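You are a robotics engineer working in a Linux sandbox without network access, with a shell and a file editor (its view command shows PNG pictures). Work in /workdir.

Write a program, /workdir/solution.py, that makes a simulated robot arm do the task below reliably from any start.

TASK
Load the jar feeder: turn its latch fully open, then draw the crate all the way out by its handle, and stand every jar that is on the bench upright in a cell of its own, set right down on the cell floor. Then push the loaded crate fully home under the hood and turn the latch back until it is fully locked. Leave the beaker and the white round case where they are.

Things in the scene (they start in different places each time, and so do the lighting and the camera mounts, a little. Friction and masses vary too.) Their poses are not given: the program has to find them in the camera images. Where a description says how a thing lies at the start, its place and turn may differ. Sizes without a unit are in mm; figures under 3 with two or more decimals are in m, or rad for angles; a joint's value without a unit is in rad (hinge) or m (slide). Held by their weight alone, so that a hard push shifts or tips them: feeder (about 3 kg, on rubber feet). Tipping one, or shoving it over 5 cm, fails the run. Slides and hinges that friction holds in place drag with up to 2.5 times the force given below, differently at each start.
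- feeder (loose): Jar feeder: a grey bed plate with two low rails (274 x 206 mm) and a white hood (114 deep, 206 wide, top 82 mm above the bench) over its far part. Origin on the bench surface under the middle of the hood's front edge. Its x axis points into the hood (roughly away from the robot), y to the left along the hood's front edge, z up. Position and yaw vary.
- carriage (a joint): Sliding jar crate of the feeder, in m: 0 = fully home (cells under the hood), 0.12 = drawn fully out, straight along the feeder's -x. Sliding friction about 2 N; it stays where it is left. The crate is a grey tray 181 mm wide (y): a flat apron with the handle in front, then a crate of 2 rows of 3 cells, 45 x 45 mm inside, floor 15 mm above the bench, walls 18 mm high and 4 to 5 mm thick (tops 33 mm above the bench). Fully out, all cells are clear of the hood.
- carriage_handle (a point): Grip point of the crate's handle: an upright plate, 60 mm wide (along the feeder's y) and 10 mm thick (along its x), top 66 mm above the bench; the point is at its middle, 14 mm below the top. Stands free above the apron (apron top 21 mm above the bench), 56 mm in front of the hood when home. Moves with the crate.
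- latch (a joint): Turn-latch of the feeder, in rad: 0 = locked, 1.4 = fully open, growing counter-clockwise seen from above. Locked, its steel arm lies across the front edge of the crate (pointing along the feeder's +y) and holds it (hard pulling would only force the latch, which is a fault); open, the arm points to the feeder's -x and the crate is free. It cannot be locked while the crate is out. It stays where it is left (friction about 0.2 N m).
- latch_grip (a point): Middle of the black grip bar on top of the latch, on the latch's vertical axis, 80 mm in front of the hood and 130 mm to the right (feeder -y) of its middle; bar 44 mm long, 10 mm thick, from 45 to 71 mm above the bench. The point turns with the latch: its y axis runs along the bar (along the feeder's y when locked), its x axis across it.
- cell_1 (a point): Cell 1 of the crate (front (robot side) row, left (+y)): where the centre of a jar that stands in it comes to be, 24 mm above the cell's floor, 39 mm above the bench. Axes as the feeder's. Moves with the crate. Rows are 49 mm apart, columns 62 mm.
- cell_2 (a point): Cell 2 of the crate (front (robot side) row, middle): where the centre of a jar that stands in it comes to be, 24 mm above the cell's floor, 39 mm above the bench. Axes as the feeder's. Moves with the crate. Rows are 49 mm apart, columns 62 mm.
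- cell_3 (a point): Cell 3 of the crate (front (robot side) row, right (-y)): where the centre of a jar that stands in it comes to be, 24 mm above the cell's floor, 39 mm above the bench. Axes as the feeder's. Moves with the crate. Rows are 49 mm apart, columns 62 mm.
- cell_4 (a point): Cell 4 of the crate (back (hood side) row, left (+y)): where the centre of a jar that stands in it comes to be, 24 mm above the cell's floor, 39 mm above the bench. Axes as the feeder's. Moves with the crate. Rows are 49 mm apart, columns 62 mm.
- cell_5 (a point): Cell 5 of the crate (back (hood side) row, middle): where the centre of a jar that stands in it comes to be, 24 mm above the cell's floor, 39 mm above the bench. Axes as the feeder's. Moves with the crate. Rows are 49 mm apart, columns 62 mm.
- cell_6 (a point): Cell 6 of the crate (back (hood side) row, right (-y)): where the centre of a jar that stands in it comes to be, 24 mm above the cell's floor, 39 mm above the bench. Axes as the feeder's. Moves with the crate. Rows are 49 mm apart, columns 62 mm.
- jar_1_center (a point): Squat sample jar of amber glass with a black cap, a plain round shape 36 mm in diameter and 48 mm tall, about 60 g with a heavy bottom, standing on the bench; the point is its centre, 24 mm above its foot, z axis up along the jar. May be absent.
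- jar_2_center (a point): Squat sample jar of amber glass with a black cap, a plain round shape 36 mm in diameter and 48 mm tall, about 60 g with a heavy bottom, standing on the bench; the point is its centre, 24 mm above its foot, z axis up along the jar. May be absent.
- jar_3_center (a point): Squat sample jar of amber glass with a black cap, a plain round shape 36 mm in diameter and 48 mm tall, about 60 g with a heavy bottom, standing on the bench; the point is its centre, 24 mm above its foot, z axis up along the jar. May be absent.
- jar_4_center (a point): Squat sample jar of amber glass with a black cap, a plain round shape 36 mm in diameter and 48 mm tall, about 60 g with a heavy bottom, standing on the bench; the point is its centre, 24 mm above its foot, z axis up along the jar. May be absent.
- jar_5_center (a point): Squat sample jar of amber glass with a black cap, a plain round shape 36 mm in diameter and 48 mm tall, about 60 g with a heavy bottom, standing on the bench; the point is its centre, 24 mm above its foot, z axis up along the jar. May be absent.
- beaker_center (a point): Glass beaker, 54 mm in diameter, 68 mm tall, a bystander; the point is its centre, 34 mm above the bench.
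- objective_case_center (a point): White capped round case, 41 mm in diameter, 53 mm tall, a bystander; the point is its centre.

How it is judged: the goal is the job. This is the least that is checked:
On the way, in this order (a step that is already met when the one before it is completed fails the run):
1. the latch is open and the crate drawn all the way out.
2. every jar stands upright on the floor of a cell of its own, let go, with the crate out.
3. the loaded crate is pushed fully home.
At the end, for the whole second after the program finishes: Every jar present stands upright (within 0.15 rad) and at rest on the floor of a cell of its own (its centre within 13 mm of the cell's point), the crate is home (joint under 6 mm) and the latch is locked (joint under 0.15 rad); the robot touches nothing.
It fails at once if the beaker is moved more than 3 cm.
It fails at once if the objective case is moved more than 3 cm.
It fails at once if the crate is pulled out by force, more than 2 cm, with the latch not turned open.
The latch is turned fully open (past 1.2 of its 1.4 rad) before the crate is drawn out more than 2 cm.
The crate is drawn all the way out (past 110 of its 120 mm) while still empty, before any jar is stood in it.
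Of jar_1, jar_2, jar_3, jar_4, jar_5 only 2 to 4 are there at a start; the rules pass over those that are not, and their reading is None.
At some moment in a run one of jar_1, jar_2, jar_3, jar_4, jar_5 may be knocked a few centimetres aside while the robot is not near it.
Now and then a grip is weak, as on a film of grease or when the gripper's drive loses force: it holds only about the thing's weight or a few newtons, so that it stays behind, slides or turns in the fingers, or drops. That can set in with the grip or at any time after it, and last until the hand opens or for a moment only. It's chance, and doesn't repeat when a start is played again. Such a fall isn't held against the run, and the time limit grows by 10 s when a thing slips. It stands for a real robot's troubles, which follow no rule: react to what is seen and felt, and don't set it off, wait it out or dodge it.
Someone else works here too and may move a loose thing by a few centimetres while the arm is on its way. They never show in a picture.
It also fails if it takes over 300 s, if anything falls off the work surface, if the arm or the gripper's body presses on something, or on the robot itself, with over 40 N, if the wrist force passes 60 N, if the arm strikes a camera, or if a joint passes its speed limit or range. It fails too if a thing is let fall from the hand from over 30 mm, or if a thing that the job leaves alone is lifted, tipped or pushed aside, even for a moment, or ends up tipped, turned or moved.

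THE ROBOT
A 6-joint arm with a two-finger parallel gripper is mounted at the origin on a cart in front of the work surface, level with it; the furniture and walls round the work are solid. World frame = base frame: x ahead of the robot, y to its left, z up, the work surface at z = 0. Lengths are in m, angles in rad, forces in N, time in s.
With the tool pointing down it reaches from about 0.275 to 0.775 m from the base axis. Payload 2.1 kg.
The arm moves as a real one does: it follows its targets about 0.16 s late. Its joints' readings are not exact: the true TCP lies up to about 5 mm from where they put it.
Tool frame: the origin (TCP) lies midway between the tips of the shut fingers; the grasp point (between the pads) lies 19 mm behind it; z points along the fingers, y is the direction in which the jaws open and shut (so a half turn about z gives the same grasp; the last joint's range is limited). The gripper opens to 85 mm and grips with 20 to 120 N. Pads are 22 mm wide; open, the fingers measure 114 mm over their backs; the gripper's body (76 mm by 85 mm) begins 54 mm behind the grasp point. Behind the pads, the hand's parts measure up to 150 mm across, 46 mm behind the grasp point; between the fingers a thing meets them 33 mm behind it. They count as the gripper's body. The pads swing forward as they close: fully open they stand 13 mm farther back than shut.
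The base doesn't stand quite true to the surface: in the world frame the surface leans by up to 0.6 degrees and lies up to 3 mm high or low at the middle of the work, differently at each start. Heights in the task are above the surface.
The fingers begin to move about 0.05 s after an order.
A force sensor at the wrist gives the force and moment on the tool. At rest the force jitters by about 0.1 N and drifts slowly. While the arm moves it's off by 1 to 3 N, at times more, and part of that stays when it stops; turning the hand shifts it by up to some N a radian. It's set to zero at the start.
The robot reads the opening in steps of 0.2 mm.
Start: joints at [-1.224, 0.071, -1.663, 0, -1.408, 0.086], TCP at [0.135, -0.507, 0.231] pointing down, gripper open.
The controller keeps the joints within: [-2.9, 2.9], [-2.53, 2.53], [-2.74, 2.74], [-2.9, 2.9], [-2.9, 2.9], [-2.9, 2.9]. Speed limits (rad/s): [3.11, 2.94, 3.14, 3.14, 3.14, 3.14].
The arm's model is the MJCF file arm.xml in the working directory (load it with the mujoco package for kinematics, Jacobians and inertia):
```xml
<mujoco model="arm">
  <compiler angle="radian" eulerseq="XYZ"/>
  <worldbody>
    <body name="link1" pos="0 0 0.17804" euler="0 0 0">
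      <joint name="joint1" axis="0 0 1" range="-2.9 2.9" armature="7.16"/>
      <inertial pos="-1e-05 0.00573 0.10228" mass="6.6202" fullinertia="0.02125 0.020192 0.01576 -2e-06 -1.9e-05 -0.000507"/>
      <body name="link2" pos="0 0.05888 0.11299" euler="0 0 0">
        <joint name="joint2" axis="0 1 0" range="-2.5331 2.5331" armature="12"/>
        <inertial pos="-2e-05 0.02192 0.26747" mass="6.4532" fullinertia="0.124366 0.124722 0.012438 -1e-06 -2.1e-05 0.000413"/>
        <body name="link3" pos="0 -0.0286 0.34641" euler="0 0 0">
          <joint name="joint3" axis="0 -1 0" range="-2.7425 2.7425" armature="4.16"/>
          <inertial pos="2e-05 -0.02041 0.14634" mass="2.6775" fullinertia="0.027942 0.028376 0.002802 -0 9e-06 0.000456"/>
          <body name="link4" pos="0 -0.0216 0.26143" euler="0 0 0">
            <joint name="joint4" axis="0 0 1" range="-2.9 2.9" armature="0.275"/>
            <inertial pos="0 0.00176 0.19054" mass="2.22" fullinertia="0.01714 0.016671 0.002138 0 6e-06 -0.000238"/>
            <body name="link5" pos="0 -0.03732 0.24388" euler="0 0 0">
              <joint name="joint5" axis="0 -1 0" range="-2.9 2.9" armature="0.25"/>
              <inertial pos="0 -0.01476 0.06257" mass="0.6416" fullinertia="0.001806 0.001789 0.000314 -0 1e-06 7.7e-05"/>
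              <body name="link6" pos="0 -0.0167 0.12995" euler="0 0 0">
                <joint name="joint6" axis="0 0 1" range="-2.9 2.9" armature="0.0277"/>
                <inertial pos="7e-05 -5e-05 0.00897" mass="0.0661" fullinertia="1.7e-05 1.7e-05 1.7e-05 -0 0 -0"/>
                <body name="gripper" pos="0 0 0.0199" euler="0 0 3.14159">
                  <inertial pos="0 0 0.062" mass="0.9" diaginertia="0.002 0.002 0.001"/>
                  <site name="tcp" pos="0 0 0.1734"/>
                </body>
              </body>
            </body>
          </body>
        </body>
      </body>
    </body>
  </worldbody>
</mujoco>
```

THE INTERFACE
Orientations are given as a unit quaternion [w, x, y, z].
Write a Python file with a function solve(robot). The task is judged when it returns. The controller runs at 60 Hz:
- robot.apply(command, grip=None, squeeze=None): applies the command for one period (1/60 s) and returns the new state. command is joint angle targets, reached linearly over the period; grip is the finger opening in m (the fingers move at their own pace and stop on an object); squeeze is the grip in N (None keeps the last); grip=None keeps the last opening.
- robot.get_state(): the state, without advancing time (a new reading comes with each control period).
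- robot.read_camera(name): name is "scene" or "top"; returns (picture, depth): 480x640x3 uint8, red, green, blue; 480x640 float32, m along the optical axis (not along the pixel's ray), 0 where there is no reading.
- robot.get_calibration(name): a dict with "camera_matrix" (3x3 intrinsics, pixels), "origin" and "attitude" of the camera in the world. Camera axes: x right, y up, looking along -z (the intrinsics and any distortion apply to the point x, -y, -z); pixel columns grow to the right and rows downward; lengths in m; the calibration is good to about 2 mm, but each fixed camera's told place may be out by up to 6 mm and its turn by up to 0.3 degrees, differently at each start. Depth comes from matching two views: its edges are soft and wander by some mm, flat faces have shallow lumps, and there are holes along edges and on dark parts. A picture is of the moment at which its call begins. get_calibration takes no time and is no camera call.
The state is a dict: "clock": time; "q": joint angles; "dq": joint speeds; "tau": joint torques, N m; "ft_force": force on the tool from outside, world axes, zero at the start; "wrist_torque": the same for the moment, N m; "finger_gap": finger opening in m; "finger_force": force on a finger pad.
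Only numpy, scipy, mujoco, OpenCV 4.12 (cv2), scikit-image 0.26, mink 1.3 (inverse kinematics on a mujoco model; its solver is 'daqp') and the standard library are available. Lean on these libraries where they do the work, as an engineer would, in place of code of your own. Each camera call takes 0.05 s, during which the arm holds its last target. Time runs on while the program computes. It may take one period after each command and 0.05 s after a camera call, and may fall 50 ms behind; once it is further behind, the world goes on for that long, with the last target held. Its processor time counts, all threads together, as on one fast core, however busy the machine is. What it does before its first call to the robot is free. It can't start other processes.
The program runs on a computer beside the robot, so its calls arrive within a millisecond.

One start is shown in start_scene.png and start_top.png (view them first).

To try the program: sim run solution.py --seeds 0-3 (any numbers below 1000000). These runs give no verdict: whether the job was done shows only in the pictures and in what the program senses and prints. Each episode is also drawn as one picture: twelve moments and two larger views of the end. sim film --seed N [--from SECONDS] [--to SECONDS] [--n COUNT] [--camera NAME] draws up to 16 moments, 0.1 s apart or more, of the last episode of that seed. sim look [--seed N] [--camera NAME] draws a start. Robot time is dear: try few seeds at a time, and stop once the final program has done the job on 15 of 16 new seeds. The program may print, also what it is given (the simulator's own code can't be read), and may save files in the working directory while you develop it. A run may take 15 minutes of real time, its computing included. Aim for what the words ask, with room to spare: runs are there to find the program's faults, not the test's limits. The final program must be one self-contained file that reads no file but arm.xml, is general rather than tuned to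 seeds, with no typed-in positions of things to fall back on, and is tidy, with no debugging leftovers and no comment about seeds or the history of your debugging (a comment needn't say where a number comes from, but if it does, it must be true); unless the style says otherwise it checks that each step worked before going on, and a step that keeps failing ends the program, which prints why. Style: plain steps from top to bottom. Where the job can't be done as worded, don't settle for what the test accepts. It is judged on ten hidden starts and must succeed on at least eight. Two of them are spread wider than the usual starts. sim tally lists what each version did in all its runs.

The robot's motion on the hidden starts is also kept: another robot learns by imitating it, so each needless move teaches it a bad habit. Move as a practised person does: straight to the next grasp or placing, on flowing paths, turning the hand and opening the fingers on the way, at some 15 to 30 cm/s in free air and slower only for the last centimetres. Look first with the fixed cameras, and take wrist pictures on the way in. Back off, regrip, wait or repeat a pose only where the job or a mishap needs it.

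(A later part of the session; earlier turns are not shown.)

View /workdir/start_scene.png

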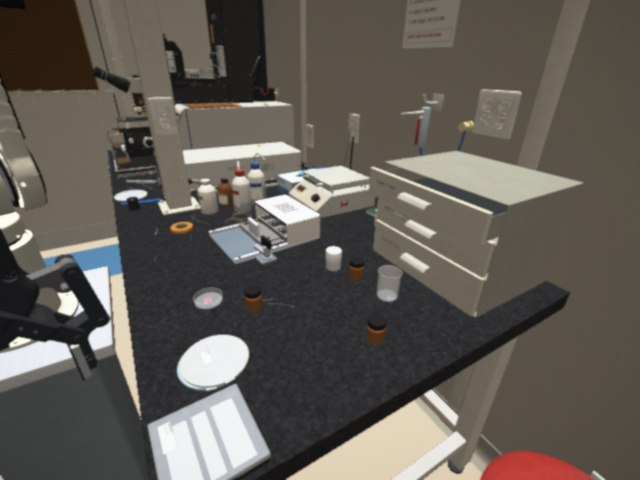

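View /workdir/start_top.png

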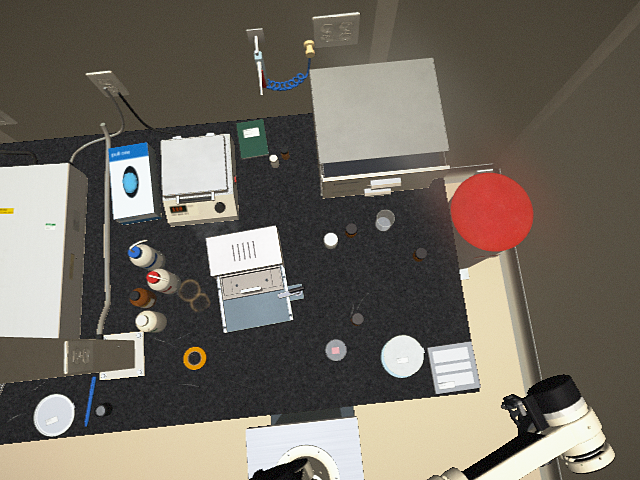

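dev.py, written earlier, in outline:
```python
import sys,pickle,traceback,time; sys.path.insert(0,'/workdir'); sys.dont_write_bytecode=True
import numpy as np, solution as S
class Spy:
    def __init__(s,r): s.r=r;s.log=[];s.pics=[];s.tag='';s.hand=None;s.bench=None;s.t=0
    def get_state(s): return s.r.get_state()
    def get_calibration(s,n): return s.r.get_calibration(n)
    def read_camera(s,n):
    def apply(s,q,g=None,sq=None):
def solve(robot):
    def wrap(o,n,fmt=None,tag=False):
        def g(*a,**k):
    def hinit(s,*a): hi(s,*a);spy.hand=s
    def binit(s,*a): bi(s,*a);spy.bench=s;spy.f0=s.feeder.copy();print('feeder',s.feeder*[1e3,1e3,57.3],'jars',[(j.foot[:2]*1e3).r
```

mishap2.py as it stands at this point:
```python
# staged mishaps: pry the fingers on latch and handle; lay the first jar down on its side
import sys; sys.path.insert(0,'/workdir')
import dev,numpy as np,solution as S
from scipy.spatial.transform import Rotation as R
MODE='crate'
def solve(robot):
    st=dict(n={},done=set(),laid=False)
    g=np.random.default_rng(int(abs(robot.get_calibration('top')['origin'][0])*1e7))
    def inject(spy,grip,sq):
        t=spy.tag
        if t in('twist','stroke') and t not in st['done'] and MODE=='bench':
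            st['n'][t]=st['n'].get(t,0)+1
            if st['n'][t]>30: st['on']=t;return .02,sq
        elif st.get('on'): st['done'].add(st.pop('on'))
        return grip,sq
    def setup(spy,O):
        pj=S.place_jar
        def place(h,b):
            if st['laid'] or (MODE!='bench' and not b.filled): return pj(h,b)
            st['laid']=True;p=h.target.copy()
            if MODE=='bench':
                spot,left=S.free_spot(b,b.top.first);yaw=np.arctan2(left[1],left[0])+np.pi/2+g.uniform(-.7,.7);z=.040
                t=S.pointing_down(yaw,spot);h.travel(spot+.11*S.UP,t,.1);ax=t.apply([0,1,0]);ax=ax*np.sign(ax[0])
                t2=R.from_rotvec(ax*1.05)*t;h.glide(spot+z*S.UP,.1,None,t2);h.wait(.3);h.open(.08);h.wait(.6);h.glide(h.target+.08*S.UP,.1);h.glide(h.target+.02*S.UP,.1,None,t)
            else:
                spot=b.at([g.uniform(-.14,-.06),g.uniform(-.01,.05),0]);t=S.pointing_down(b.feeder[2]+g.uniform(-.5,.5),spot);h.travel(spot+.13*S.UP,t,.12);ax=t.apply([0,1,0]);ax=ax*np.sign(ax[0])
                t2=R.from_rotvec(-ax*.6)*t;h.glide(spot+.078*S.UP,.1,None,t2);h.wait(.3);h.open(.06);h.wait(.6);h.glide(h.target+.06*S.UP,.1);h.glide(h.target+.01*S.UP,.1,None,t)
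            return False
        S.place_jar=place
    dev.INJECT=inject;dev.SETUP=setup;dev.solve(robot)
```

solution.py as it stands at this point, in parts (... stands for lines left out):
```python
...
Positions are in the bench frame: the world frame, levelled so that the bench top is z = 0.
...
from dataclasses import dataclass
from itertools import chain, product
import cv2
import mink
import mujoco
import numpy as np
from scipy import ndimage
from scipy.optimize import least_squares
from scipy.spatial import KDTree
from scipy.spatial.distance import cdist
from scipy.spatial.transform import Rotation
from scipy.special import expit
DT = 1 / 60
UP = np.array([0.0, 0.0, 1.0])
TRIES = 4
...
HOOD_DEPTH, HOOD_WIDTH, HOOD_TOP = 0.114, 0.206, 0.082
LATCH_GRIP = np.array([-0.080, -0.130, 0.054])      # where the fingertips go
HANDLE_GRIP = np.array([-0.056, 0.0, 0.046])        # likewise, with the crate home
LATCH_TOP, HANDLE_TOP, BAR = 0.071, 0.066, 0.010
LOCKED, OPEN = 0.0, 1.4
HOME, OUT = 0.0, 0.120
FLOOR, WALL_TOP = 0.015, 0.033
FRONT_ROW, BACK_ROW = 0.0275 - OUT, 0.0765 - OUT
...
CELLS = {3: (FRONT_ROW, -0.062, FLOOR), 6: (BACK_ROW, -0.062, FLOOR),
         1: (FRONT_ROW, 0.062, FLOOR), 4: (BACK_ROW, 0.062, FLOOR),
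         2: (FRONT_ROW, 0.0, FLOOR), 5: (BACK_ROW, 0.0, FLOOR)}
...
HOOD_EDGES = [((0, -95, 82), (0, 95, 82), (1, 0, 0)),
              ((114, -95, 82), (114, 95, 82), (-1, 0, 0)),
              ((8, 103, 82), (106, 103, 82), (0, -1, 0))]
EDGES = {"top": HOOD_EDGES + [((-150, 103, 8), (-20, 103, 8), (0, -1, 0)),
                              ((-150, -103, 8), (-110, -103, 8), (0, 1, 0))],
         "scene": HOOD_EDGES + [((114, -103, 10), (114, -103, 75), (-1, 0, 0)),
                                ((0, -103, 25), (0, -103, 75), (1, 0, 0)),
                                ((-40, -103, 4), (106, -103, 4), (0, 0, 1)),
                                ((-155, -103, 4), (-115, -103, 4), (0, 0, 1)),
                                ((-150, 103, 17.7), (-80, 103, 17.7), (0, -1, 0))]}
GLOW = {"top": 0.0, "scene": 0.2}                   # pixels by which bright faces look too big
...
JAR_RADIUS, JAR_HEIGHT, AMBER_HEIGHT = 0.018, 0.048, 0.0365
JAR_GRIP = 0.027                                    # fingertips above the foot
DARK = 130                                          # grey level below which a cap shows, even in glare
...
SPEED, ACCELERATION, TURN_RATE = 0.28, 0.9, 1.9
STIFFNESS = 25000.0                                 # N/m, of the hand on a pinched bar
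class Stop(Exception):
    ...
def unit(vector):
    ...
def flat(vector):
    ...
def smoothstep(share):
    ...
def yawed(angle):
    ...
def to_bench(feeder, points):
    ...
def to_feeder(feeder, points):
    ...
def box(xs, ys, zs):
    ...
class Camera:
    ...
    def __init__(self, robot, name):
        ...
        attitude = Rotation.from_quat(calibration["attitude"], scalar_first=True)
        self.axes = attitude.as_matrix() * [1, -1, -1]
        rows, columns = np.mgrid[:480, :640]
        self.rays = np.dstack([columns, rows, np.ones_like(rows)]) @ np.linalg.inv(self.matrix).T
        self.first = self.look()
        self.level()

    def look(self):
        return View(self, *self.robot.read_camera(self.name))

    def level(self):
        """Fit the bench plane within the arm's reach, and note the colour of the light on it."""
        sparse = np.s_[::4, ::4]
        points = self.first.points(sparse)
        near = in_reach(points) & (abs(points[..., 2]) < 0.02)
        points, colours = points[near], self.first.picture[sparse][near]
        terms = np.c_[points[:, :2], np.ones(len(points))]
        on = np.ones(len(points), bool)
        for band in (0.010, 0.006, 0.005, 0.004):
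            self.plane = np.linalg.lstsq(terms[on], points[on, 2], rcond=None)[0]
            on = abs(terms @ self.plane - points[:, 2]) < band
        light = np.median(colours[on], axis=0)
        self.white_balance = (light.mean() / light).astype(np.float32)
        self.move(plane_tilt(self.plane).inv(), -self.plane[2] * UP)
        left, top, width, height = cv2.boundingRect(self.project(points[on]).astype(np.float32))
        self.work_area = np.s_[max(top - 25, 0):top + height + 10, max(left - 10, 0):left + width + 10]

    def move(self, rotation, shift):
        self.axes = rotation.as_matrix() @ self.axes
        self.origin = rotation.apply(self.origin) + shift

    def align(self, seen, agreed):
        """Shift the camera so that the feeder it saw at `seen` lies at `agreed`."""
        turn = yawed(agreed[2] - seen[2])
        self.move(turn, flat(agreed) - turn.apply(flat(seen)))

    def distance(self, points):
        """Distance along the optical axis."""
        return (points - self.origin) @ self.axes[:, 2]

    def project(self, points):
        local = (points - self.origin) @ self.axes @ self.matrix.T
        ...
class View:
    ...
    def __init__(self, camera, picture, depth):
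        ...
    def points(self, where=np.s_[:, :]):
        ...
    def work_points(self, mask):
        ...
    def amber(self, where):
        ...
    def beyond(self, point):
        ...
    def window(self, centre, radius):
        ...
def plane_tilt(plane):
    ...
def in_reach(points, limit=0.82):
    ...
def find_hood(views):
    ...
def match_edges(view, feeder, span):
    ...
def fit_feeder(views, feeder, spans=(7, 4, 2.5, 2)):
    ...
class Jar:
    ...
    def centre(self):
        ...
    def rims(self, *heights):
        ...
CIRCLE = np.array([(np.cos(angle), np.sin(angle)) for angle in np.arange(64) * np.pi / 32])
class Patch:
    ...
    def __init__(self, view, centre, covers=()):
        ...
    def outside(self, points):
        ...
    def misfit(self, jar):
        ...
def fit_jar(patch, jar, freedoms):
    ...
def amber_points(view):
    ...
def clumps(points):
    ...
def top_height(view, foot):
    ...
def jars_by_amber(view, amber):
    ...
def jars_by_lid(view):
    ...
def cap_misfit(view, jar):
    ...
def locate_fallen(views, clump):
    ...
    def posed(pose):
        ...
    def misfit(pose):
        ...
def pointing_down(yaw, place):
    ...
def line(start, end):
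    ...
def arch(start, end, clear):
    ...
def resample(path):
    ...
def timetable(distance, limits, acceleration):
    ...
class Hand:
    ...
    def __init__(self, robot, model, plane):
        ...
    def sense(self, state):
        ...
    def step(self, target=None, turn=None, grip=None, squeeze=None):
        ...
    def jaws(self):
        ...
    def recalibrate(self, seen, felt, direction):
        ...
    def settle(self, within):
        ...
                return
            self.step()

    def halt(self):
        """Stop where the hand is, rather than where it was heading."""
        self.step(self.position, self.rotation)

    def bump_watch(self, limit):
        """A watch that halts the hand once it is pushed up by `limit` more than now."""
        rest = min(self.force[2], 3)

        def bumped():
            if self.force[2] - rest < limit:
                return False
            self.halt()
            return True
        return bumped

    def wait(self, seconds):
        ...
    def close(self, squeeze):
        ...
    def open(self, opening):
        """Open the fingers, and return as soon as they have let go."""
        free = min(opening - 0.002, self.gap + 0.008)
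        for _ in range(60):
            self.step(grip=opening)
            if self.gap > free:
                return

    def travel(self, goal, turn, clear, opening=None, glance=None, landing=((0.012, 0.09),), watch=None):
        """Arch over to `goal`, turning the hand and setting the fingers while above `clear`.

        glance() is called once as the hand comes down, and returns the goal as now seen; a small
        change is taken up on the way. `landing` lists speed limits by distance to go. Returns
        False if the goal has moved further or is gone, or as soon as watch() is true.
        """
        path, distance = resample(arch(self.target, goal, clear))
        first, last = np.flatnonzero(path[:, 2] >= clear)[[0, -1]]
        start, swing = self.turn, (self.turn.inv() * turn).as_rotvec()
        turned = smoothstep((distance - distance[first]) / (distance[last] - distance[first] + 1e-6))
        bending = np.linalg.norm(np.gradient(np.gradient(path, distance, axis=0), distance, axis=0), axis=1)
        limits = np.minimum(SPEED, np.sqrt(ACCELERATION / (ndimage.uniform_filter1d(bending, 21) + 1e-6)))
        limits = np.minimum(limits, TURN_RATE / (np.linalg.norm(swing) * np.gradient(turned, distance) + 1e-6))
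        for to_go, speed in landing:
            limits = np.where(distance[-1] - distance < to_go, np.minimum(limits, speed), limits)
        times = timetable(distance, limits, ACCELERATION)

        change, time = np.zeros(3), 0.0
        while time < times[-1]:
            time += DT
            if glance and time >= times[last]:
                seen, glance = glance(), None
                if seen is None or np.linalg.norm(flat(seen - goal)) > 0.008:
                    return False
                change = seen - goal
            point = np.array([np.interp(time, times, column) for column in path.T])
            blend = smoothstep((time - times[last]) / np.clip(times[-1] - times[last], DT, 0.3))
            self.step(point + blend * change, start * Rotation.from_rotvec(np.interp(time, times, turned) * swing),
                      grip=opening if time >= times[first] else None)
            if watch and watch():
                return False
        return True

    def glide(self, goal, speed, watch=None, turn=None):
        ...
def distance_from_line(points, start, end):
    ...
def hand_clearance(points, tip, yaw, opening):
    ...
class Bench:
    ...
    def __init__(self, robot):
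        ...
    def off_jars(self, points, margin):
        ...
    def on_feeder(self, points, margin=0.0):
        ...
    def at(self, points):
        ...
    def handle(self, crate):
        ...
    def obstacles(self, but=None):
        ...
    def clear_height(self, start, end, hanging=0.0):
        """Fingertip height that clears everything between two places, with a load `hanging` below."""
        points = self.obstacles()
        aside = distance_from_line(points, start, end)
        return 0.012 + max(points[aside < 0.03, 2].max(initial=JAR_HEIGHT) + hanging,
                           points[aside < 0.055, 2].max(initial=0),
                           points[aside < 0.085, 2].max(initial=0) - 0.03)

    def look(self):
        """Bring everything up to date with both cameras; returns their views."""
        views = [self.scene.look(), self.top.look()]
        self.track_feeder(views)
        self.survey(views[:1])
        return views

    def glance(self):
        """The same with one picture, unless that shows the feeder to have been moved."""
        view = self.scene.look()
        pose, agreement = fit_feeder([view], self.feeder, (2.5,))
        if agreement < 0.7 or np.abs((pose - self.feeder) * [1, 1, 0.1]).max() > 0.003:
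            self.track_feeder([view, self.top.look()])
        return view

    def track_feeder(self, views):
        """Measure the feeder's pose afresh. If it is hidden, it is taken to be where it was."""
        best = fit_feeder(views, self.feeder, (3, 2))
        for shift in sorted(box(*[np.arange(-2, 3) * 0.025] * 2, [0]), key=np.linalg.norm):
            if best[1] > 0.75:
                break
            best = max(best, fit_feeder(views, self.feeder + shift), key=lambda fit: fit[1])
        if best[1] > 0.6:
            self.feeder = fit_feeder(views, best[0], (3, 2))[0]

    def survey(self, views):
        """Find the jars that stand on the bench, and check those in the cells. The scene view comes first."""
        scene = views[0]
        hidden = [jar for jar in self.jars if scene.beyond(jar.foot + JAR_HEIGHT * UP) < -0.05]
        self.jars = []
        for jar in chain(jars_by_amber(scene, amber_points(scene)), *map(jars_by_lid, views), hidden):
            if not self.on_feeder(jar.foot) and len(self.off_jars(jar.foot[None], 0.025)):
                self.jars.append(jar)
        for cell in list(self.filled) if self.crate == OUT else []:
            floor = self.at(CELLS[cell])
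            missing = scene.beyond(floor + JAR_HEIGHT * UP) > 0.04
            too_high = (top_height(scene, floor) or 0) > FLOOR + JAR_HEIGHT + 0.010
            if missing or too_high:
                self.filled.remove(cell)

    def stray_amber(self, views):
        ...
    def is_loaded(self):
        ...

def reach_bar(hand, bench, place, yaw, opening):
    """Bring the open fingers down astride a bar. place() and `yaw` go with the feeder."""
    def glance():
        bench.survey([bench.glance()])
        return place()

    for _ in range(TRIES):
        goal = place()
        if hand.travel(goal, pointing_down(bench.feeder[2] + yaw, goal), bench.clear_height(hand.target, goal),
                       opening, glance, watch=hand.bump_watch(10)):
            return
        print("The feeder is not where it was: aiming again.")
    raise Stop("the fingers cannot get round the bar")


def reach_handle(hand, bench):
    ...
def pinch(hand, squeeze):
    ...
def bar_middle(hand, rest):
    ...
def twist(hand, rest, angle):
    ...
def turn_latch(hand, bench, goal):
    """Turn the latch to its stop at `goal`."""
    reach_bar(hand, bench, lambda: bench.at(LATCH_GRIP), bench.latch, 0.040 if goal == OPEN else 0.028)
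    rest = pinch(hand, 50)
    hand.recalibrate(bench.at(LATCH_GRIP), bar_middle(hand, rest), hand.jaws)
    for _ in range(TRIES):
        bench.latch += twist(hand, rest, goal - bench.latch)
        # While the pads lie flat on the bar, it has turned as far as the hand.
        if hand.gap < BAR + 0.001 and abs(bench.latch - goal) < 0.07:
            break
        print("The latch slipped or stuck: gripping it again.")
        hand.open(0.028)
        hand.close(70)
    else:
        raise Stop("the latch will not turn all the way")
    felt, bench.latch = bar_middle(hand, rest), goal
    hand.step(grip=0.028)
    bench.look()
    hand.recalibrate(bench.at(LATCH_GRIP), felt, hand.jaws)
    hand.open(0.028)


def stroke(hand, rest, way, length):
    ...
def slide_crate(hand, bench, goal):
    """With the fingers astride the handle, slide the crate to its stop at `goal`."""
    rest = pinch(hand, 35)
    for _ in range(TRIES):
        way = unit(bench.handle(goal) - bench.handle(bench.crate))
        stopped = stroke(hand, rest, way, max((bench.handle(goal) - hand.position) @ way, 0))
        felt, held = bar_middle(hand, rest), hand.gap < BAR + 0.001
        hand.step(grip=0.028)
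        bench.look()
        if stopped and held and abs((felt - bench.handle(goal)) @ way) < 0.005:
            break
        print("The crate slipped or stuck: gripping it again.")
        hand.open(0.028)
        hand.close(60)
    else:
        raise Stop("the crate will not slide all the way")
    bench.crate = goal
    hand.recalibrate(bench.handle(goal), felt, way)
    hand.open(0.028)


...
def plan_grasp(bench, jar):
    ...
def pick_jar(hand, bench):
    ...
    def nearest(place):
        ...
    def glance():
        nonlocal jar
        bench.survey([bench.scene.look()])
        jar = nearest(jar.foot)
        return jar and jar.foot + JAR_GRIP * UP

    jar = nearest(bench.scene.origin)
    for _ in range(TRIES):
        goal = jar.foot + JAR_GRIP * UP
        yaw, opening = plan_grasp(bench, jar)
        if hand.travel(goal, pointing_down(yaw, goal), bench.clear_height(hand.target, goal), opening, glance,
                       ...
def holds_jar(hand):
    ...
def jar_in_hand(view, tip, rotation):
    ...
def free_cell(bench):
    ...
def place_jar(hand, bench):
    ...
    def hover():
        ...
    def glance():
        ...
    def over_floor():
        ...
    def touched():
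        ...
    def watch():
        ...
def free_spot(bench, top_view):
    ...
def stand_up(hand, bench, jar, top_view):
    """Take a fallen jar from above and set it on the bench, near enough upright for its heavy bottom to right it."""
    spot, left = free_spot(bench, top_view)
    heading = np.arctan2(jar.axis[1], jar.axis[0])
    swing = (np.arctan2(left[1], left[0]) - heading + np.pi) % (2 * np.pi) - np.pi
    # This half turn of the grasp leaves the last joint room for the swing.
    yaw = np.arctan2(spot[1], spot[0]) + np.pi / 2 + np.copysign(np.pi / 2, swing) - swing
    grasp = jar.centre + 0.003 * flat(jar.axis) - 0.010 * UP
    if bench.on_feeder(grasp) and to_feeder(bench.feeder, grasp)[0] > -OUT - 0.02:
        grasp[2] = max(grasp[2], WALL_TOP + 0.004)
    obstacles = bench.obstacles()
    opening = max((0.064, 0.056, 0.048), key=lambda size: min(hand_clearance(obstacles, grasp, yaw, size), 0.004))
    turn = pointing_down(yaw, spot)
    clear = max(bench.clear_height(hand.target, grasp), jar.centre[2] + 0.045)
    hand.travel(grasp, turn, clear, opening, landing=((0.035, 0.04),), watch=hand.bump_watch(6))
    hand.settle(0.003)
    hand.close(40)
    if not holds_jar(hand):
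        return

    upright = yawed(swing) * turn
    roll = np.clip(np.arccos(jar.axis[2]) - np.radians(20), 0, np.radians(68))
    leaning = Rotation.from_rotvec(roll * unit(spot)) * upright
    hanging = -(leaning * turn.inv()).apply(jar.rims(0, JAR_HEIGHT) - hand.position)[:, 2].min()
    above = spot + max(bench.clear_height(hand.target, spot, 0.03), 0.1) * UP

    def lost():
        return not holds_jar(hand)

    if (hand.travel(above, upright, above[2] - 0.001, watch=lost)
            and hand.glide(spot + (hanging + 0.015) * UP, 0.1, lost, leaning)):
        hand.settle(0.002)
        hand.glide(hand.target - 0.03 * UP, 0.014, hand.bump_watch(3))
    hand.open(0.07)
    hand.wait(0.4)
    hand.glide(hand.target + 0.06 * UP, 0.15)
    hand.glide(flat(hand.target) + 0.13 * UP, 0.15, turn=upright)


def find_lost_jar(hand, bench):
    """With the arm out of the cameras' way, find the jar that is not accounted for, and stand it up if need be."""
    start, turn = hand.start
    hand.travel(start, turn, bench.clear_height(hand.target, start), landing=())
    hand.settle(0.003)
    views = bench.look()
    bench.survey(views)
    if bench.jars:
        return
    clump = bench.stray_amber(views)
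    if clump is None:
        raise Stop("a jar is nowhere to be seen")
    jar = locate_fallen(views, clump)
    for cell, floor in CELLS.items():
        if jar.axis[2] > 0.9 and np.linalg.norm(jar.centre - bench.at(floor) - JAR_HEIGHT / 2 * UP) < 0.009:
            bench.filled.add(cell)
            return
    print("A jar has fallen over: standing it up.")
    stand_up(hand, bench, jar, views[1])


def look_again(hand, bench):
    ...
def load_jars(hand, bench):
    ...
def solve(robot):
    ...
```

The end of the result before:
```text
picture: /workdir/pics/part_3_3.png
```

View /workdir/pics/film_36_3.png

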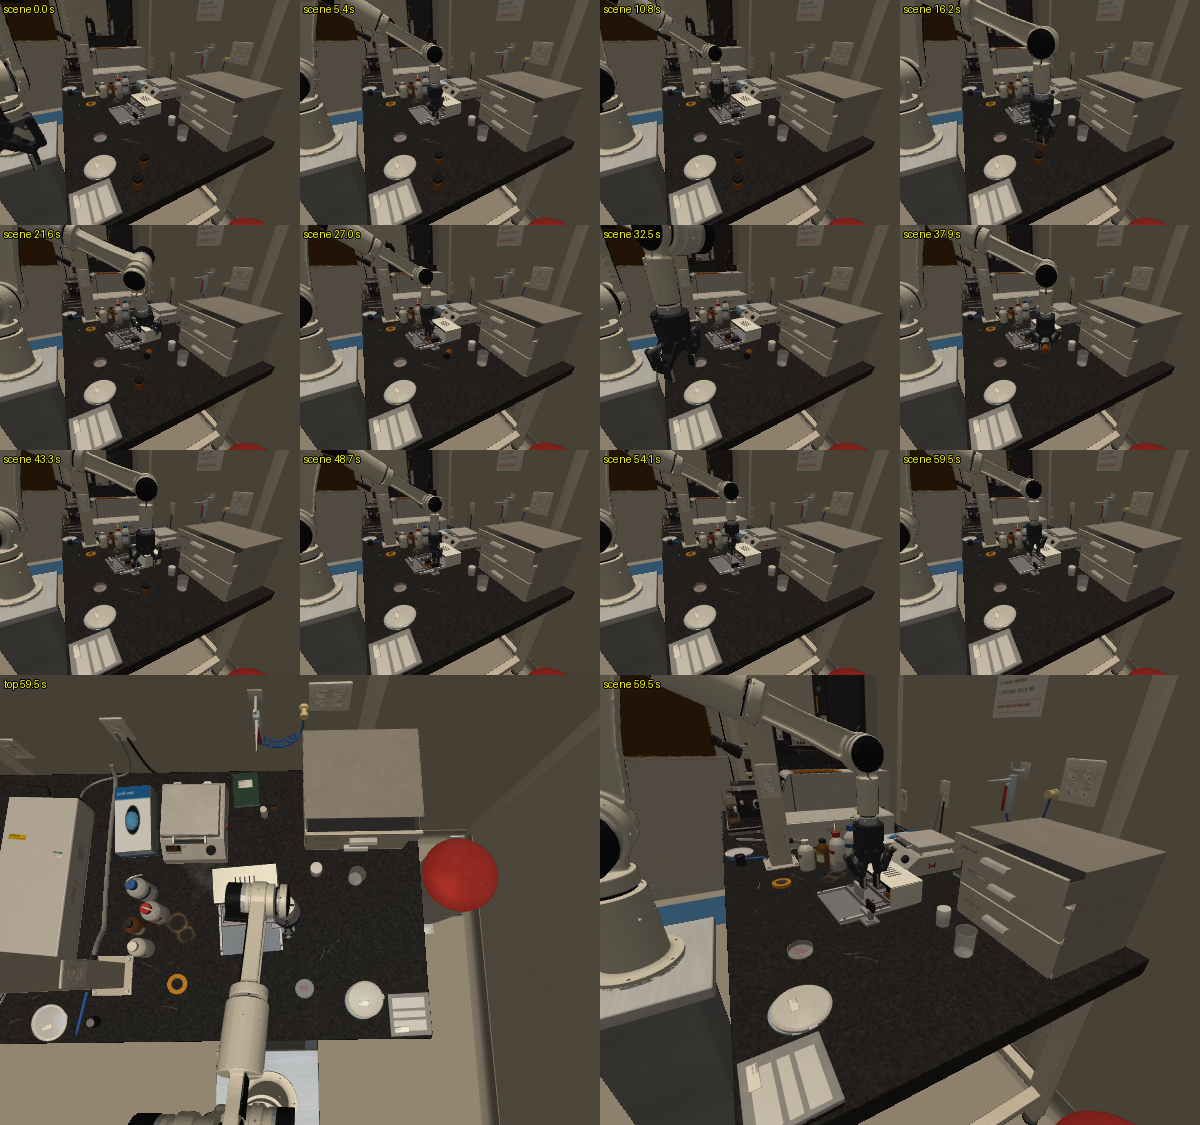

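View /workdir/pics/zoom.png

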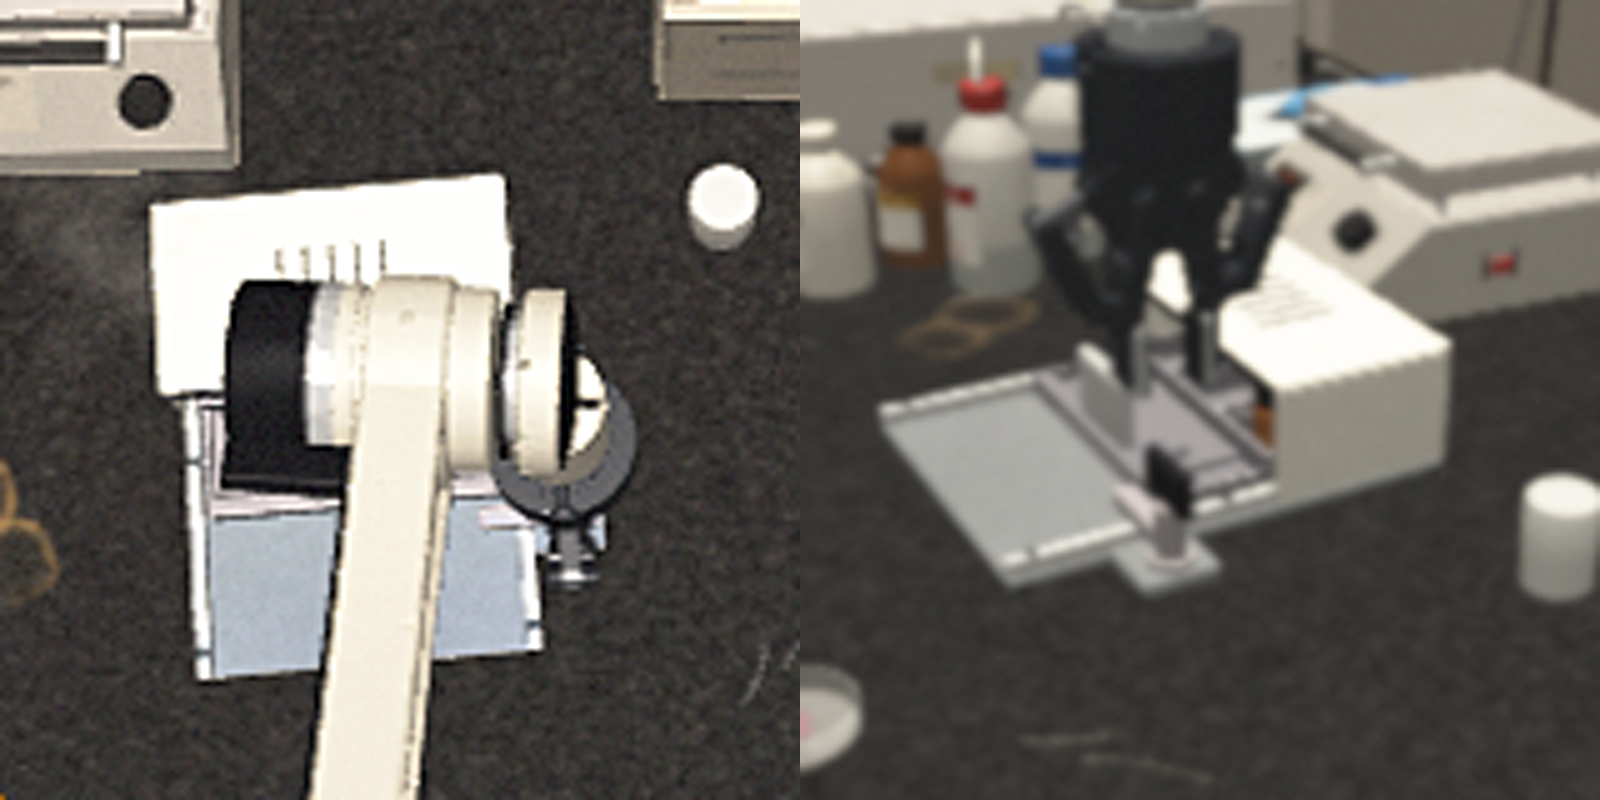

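```bash
cd /workdir; python - <<'E'
exec(open('ed.py').read())
rep('''    for _ in range(TRIES):
        way = unit(bench.handle(goal) - bench.handle(bench.crate))
''','''    way, bench.crate = unit(bench.handle(goal) - bench.handle(bench.crate)), goal
    for _ in range(TRIES):
''')
rep("    bench.crate = goal\n    hand.recal","    hand.recal")
save()
E
sed -i 's/-ax\*.6)/-ax*1.0)/; s/spot+.078/spot+.076/; s/b.feeder\[2\]+g.uniform(-.5,.5),spot/b.feeder[2]+g.uniform(-.3,.3),spot/' mishap2.py
sed -i 's/R.from_rotvec(-ax\*1.0)/R.from_rotvec(ax*1.0)/; s/h.travel(spot+.13\*S.UP,t,.12)/h.travel(spot+.14*S.UP,t,.13)/; s/g.uniform(-.14,-.06),g.uniform(-.01,.05)/g.uniform(-.12,-.07),g.uniform(.04,.07)/' mishap2.py
sim run mishap2.py --seeds 11,16,18
```

View /workdir/pics/part_3_3.png

```text
seed 11: ran (55.34 s, 0.54 s of it while the program computed)
  peaks (forces smoothed over 0.04 s; joint_speed as a share of its limit): {'wrist_N': 19.4, 'joint_speed': 0.74}; upsets: ['jar_3 knocked at 25.7 s']
  printed:
    feeder [586.2  18.8  -5.7] jars [[461.0, -250.0], [541.0, -292.0]]
    3.9 pinch gap 8.9 Fmax 12
    5.7 twist 1.413 Fmax 9
    8.2 pinch gap 9.2 Fmax 17
    9.9 stroke True Fmax 17
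    12.4 pick_jar (True, array([ 461.6, -249.7,   28.2])) Fmax 15
    13.8 jar_in_hand [  2.1  -0.2 -28.8]
    15.2 place_jar (True, array([-94.3, -62. ,  43. ])) Fmax 24
    17.4 pick_jar (True, array([ 542. , -292.2,   28. ])) Fmax 14
    The jar is not in the hand: looking for it.
    24.9 look_again ([], {3}) Fmax 1
    28.2 locate_fallen (array([500.8,  86.3,  36.5]), [-0.19, -0.79, 0.59])
    A jar has fallen over: standing it up.
    39.8 stand_up None Fmax 12
    40.3 look_again ([array([ 551. , -232.9])], {3}) Fmax 1
    41.9 pick_jar (True, array([ 551.2, -233.1,   27.7])) Fmax 12
    43.2 jar_in_hand [  4.3  -0.4 -26.2]
    44.5 place_jar (True, array([-47.5, -62. ,  42.2])) Fmax 20
    47.1 pinch gap 9.1 Fmax 10
       lids [(3, [-0.9, -0.7]), (6, [-2.6, -1.1])]
    48.8 stroke True Fmax 13
    51.3 pinch gap 8.7 Fmax 13
    53.1 twist -1.413 Fmax 13
    Done: jars in cells [3, 6], crate home, latch locked.
    key 3432409
seed 16: ran (55.18 s, 0.61 s of it while the program computed)
  peaks (forces smoothed over 0.04 s; joint_speed as a share of its limit): {'wrist_N': 17.55, 'joint_speed': 0.76}; upsets: ['feeder was moved 20 mm at 2.2 s']
  printed:
    feeder [573.7  57.6   1.3] jars [[442.0, -250.0], [655.0, -251.0]]
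    The feeder is not where it was: aiming again.
    4.3 pinch gap 9.2 Fmax 11
    6.2 twist 1.413 Fmax 8
    8.7 pinch gap 9.2 Fmax 17
    10.4 stroke True Fmax 15
    12.9 pick_jar (True, array([ 442.7, -249.7,   28.1])) Fmax 14
    14.4 jar_in_hand [  0.3   0.  -27.3]
    15.7 place_jar (True, array([-92.5, -62. ,  42.6])) Fmax 22
    18.1 pick_jar (True, array([ 655.6, -250.8,   28.2])) Fmax 13
    The jar is not in the hand: looking for it.
    25.6 look_again ([], {3}) Fmax 1
    29.1 locate_fallen (array([495.2, 108.3,  50.2]), [-0.04, -0.58, 0.81])
    A jar has fallen over: standing it up.
    39.7 stand_up None Fmax 14
    40.1 look_again ([array([ 549.5, -209. ])], {3}) Fmax 1
    41.7 pick_jar (True, array([ 549.9, -209.1,   27.7])) Fmax 12
    43.0 jar_in_hand [  1.2   0.  -25.8]
    44.3 place_jar (True, array([-44.4, -62. ,  42.1])) Fmax 20
    47.0 pinch gap 9.2 Fmax 9
       lids [(3, [-1.4, -0.9]), (6, [-2.0, -1.3])]
    48.6 stroke True Fmax 13
    51.1 pinch gap 8.9 Fmax 14
    53.0 twist -1.413 Fmax 13
    Done: jars in cells [3, 6], crate home, latch locked.
    key 3458749
seed 18: stopped at 3.29 s: the force at the wrist passed 60 N (3.29 s, 0.47 s of it while the program computed)
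  peaks (forces smoothed over 0.04 s; joint_speed as a share of its limit): {'wrist_N': 61.19, 'joint_speed': 0.22}; upsets: ['feeder was moved 35 mm at 2.5 s']
  printed:
    feeder [573.2  78.6   7.5] jars [[546.0, -412.0], [601.0, -161.0]]
    The feeder is not where it was: aiming again.
seed 11 drawn, picture: /workdir/pics/film_40_11.png
seed 16 drawn, picture: /workdir/pics/film_40_16.png
seed 18 drawn, picture: /workdir/pics/film_40_18.png
3 run
```

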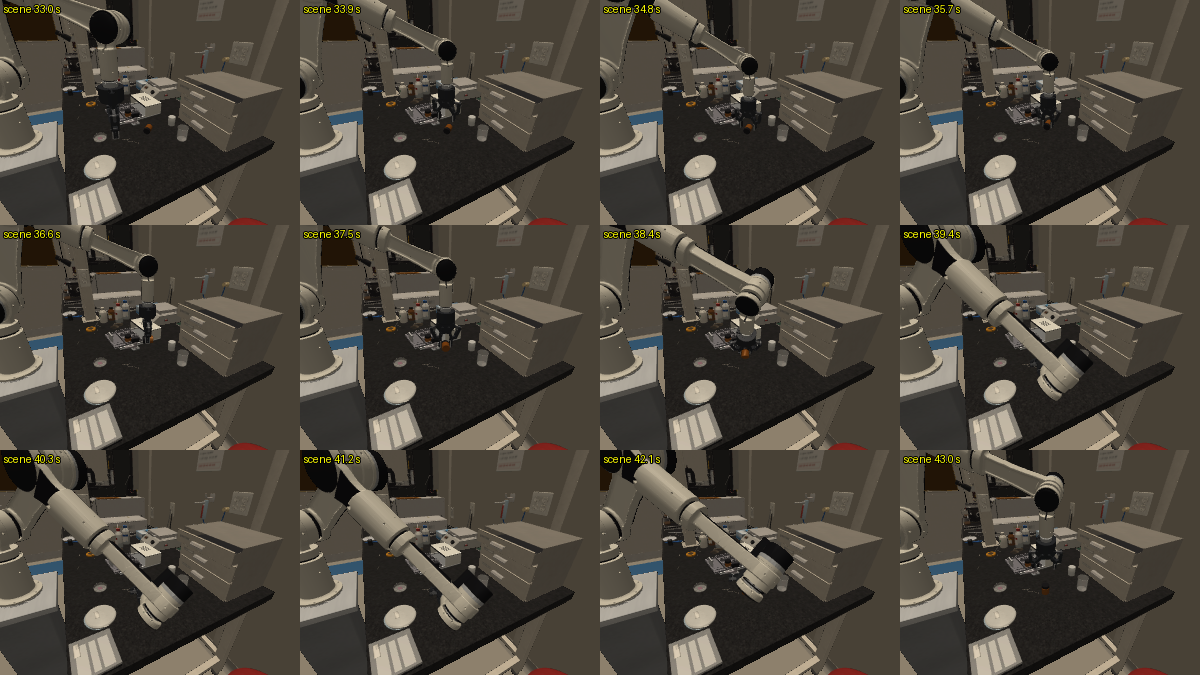

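```bash
cd /workdir; sim film --seed 18 --from 2.0 --to 3.3 --n 12; sim film --seed 18 --from 2.0 --to 3.3 --n 12 --camera top
```

```text
picture: /workdir/pics/part_4_18.png
picture: /workdir/pics/part_5_18.png
```

View /workdir/pics/part_4_18.png

View /workdir/pics/part_5_18.png

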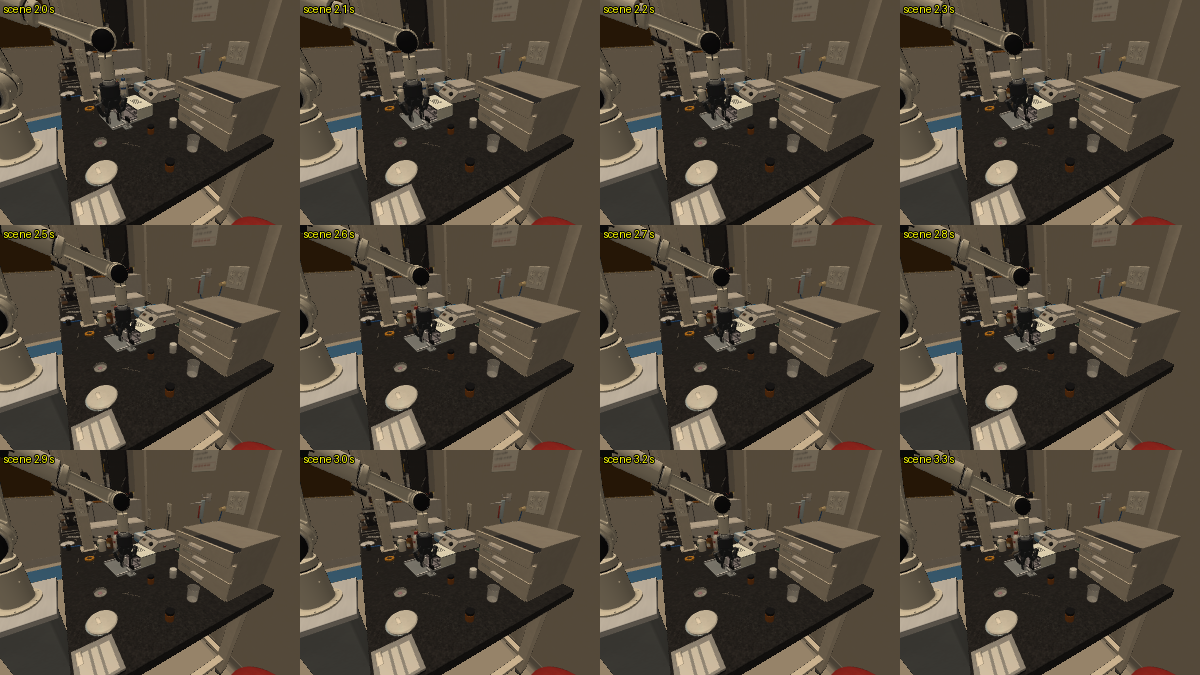

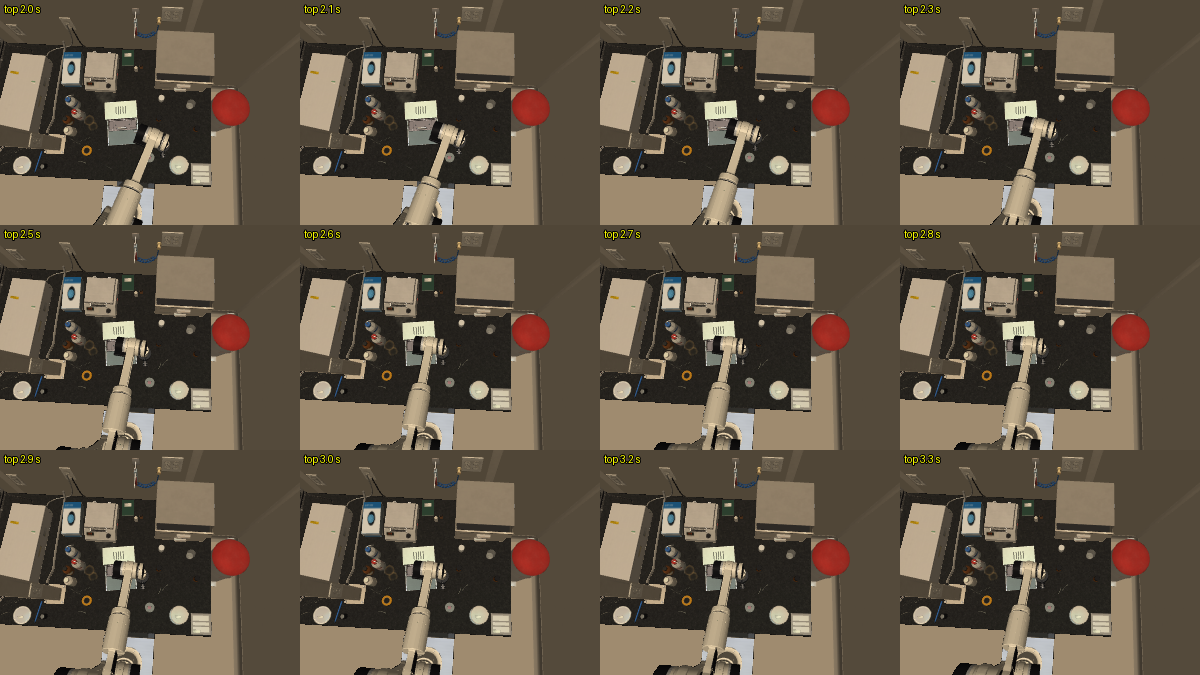

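```bash
cd /workdir; python - <<'E'
exec(open('ed.py').read())
between("    def look(self):\n        \"\"\"Bring","    def survey(",'''    def look(self):
        """Bring everything up to date with both cameras; returns their views."""
        for _ in range(TRIES):
            views = [self.scene.look(), self.top.look()]
            if self.track_feeder(views):
                self.survey(views[:1])
                return views
        raise Stop("the feeder is no longer to be seen")

    def glance(self):
        """Take one picture; if it shows the feeder to have been moved, look properly."""
        view = self.scene.look()
        pose, agreement = fit_feeder([view], self.feeder, (2.5,))
        if agreement < 0.7 or np.abs((pose - self.feeder) * [1, 1, 0.1]).max() > 0.003:
            self.look()
        return view

    def track_feeder(self, views):
        """Measure the feeder's pose afresh, searching outwards from where it was. Returns whether it is found."""
        best = fit_feeder(views, self.feeder, (3, 2))
        for shift in sorted(box(*[np.arange(-2, 3) * 0.025] * 2, [0]), key=np.linalg.norm):
            if best[1] > 0.75:
                break
            best = max(best, fit_feeder(views, self.feeder + shift), key=lambda fit: fit[1])
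        if best[1] < 0.6:
            return False
        self.feeder = fit_feeder(views, best[0], (3, 2))[0]
        return True

''')
between("    def bump_watch(","    def wait(",'''    def bump_watch(self, limit, recoil=0.012):
        """A watch that stops the hand, `recoil` higher up, once it is pushed up by `limit` more than now."""
        rest = min(self.force[2], 3)

        def bumped():
            if self.state["ft_force"][2] - rest < limit or self.target[2] > self.position[2]:
                return False
            self.step(self.position + recoil * UP, self.rotation)
            self.wait(0.2)
            return True
        return bumped

''')
rep("landing=((0.035, 0.04),), watch=hand.bump_watch(6))","landing=((0.035, 0.03),), watch=hand.bump_watch(6, 0.003))")
rep("hand.bump_watch(3))","hand.bump_watch(3, 0.0))")
between("    def travel(","        start, swing =",'''    def travel(self, goal, turn, clear, opening=None, landing=(), glance=None, glance_at=np.inf, watch=None):
        """Arch over to `goal`, turning the hand and setting the fingers while above `clear`.

        `landing` lists speed limits by distance to go. glance() is called once, as the hand comes down
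        past `clear` and `glance_at`, and returns the goal as now seen; a small change is taken up on
        the way. Returns False if the goal has moved further or is gone, or as soon as watch() is true.
        """
        path, distance = resample(arch(self.target, goal, clear))
        first, last = np.flatnonzero(path[:, 2] >= clear)[[0, -1]]
''')
rep('''        change, time = np.zeros(3), 0.0
''','''        glance_time = times[np.flatnonzero(path[:, 2] >= min(clear, glance_at))[-1]]
        change, time = np.zeros(3), 0.0
''')
rep("if glance and time >= times[last]:","if glance and time >= glance_time:")
rep("smoothstep((time - times[last]) / np.clip(times[-1] - times[last], DT, 0.3))","smoothstep((time - glance_time) / np.clip(times[-1] - glance_time, DT, 0.3))")
between("    for _ in range(TRIES):\n        goal = place()","    raise Stop(\"the fingers cannot",'''    for _ in range(TRIES):
        goal = place()
        clear = max(bench.clear_height(hand.target, goal), HOOD_TOP + 0.010)
        landing = (LATCH_TOP + 0.010 - goal[2], 0.045),
        if hand.travel(goal, pointing_down(bench.feeder[2] + yaw, goal), clear, opening, landing,
                       glance, HOOD_TOP + 0.010, hand.bump_watch(6)):
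            # It may have been moved even since the picture on the way down.
            bench.glance()
            if np.linalg.norm(place() - hand.target) < 0.003:
                return
        print("The feeder is not where it was: aiming again.")
''')
rep('''opening, glance,
                       watch=hand.bump_watch(8)):''','''opening,
                       ((0.022, 0.08),), glance, JAR_HEIGHT + 0.014, hand.bump_watch(6)):''')
rep("bench.clear_height(hand.target, start), landing=())","bench.clear_height(hand.target, start))")
save()
E
cat > bump.py <<'E'
# staged: the first aim at the latch is 22 mm off and unseen, so that a finger lands on the bar
import sys; sys.path.insert(0,'/workdir')
import dev,numpy as np,solution as S
def solve(robot):
    def setup(spy,O):
        tr=S.Hand.travel;n=[0]
        def travel(h,goal,turn,clear,op=None,land=(),glance=None,*a,**k):
            n[0]+=1
            if n[0]==1: goal=goal+turn.apply([0,.026,0]);glance=None
            return tr(h,goal,turn,clear,op,land,glance,*a,**k)
        S.Hand.travel=travel
        def end(*a): raise S.Stop('test over')
        S.slide_crate=end
    dev.SETUP=setup;dev.solve(robot)
E
sim run bump.py --seeds 1; sim run dev.py --seeds 18,9,13,14 | grep -v drawn
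```

```text
seed 1: ran (11.13 s, 0.07 s of it while the program computed)
  peaks (forces smoothed over 0.04 s; joint_speed as a share of its limit): {'wrist_N': 40.13, 'joint_speed': 0.67}
  printed:
    feeder [558.9  90.6   8.4] jars [[540.0, -281.0], [505.0, -200.0]]
    The feeder is not where it was: aiming again.
    5.5 pinch gap 8.9 Fmax 8
    7.4 twist 1.417 Fmax 7
    Stopped: test over.
    key 3821219
seed 1 drawn, picture: /workdir/pics/film_41_1.png
1 run
seed 18: ran (34.98 s, 0.11 s of it while the program computed)
  peaks (forces smoothed over 0.04 s; joint_speed as a share of its limit): {'wrist_N': 17.86, 'joint_speed': 0.67}; upsets: ['feeder was moved 35 mm at 2.5 s', 'jar_3 knocked at 8.6 s']
  printed:
    feeder [573.2  78.6   7.5] jars [[546.0, -412.0], [601.0, -161.0]]
    The feeder is not where it was: aiming again.
    5.0 pinch gap 9.1 Fmax 11
    6.9 twist 1.424 Fmax 6
    10.0 pinch gap 9.4 Fmax 18
    11.6 stroke True Fmax 16
    15.0 pick_jar (True, array([ 520.8, -449.6,   27.6])) Fmax 12
    17.2 jar_in_hand [  1.8   0.2 -25.6]
    18.6 place_jar (True, array([-94.1, -62.1,  40.8])) Fmax 22
    20.7 pick_jar (True, array([ 601.3, -161.2,   27.6])) Fmax 12
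    22.0 jar_in_hand [  2.    0.3 -25.2]
    23.3 place_jar (True, array([-45.2, -62.1,  41.7])) Fmax 20
    26.4 pinch gap 9.4 Fmax 8
       lids [(3, [-1.9, -2.2]), (6, [-2.4, -2.6])]
    28.0 stroke True Fmax 13
    31.0 pinch gap 9.1 Fmax 12
    32.8 twist -1.414 Fmax 9
    Done: jars in cells [3, 6], crate home, latch locked.
    key 3306571
seed 9: ran (39.96 s, 0.12 s of it while the program computed)
  peaks (forces smoothed over 0.04 s; joint_speed as a share of its limit): {'wrist_N': 19.44, 'joint_speed': 0.68}; upsets: ['jar_1 was moved 22 mm at 12.7 s']
  printed:
    feeder [497.8 164.8  32. ] jars [[470.0, -324.0], [435.0, -121.0], [642.0, -151.0]]
    4.7 pinch gap 8.9 Fmax 10
    6.5 twist 1.411 Fmax 10
    9.6 pinch gap 9.2 Fmax 15
    11.2 stroke True Fmax 14
    The jar is not where it was: aiming again.
    14.4 pick_jar (True, array([ 450.6, -334.3,   27.3])) Fmax 11
    16.4 jar_in_hand [ -0.3  -0.2 -25.1]
    17.8 place_jar (True, array([-91.9, -62.1,  40.9])) Fmax 24
    19.8 pick_jar (True, array([ 435.3, -121.4,   27.5])) Fmax 13
    21.2 jar_in_hand [  0.2   0.1 -25.2]
    22.5 place_jar (True, array([-43.4, -62.1,  41.8])) Fmax 21
    25.0 pick_jar (True, array([ 642.5, -150.9,   27.6])) Fmax 11
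    27.0 jar_in_hand [  1.2   0.7 -26.6]
    28.4 place_jar (True, array([-93.6,  62. ,  41.3])) Fmax 23
    31.4 pinch gap 9.2 Fmax 9
       lids [(1, None), (3, [-1.2, -0.4]), (6, [-2.0, -0.9])]
    33.1 stroke True Fmax 16
    36.0 pinch gap 8.7 Fmax 9
    37.8 twist -1.406 Fmax 11
    Done: jars in cells [1, 3, 6], crate home, latch locked.
    key 3522945
seed 13: ran (47.58 s, 0.12 s of it while the program computed)
  peaks (forces smoothed over 0.04 s; joint_speed as a share of its limit): {'wrist_N': 18.54, 'joint_speed': 0.77}; upsets: ['jar_1 was moved 32 mm at 1.8 s']
  printed:
    feeder [620.3 155.8  14.9] jars [[412.0, -243.0], [517.0, -251.0], [596.0, -262.0], [664.0, -243.0]]
    4.7 pinch gap 8.9 Fmax 14
    6.6 twist 1.426 Fmax 7
    9.7 pinch gap 9.2 Fmax 13
    11.4 stroke True Fmax 15
    14.1 pick_jar (True, array([ 412. , -243.2,   27.6])) Fmax 13
    15.8 jar_in_hand [ -1.2  -0.3 -24.7]
    17.3 place_jar (True, array([-91.1, -62. ,  37.3])) Fmax 22
    20.0 pick_jar (True, array([ 579.4, -288.4,   27.6])) Fmax 11
    21.9 jar_in_hand [  0.3   0.1 -23.3]
    23.1 place_jar (True, array([-43.4, -62.1,  41.3])) Fmax 16
    25.8 pick_jar (True, array([ 517.1, -250.6,   27.5])) Fmax 12
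    28.0 jar_in_hand [ -2.1  -0.6 -25.3]
    29.3 place_jar (True, array([-90.,  62.,  41.])) Fmax 21
    32.3 pick_jar (True, array([ 664.3, -243.1,   27.6])) Fmax 11
    34.5 jar_in_hand [ -0.6  -0.2 -26.3]
    35.9 place_jar (True, array([-42.7,  62. ,  41.3])) Fmax 18
    39.0 pinch gap 9.2 Fmax 8
       lids [(1, None), (3, [-0.9, -1.3]), (4, [-0.7, -2.0]), (6, [-2.4, -1.6])]
    40.6 stroke True Fmax 13
    43.6 pinch gap 8.9 Fmax 10
    45.4 twist -1.409 Fmax 11
    Done: jars in cells [1, 3, 4, 6], crate home, latch locked.
    key 3801652
seed 14: ran (44.13 s, 0.13 s of it while the program computed)
  peaks (forces smoothed over 0.04 s; joint_speed as a share of its limit): {'wrist_N': 16.89, 'joint_speed': 0.67}
  printed:
    feeder [616.3 -12.7 -15.9] jars [[388.0, -428.0], [403.0, -183.0], [545.0, -263.0], [595.0, -186.0]]
    4.3 pinch gap 8.7 Fmax 7
    6.1 twist 1.414 Fmax 4
    9.2 pinch gap 9.2 Fmax 8
    10.7 stroke True Fmax 13
    13.9 pick_jar (True, array([ 388.2, -427.8,   27.6])) Fmax 12
    15.9 jar_in_hand [  0.2  -0.1 -25.6]
    17.3 place_jar (True, array([-92.4, -62. ,  41.6])) Fmax 21
    19.4 pick_jar (True, array([ 545.6, -263. ,   27.6])) Fmax 12
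    20.7 jar_in_hand [ -1.7   0.5 -24.7]
    22.0 place_jar (True, array([-41.3, -62. ,  41.9])) Fmax 19
    24.2 pick_jar (True, array([ 403.4, -183. ,   27.5])) Fmax 13
    25.8 jar_in_hand [  0.5  -0.1 -27.5]
    27.2 place_jar (True, array([-92.7,  62. ,  41.9])) Fmax 20
    29.6 pick_jar (True, array([ 594.8, -186.2,   27.5])) Fmax 12
    31.1 jar_in_hand [ -0.2   0.  -26.8]
    32.5 place_jar (True, array([-43.1,  62. ,  41.8])) Fmax 17
    35.6 pinch gap 9.2 Fmax 8
       lids [(1, [1.0, -1.3]), (3, [1.9, -0.6]), (4, [-0.2, -1.4]), (6, [2.5, -0.7])]
    37.2 stroke True Fmax 12
    40.1 pinch gap 8.9 Fmax 10
    41.9 twist -1.412 Fmax 10
    Done: jars in cells [1, 3, 4, 6], crate home, latch locked.
    key 3410840
4 run
```

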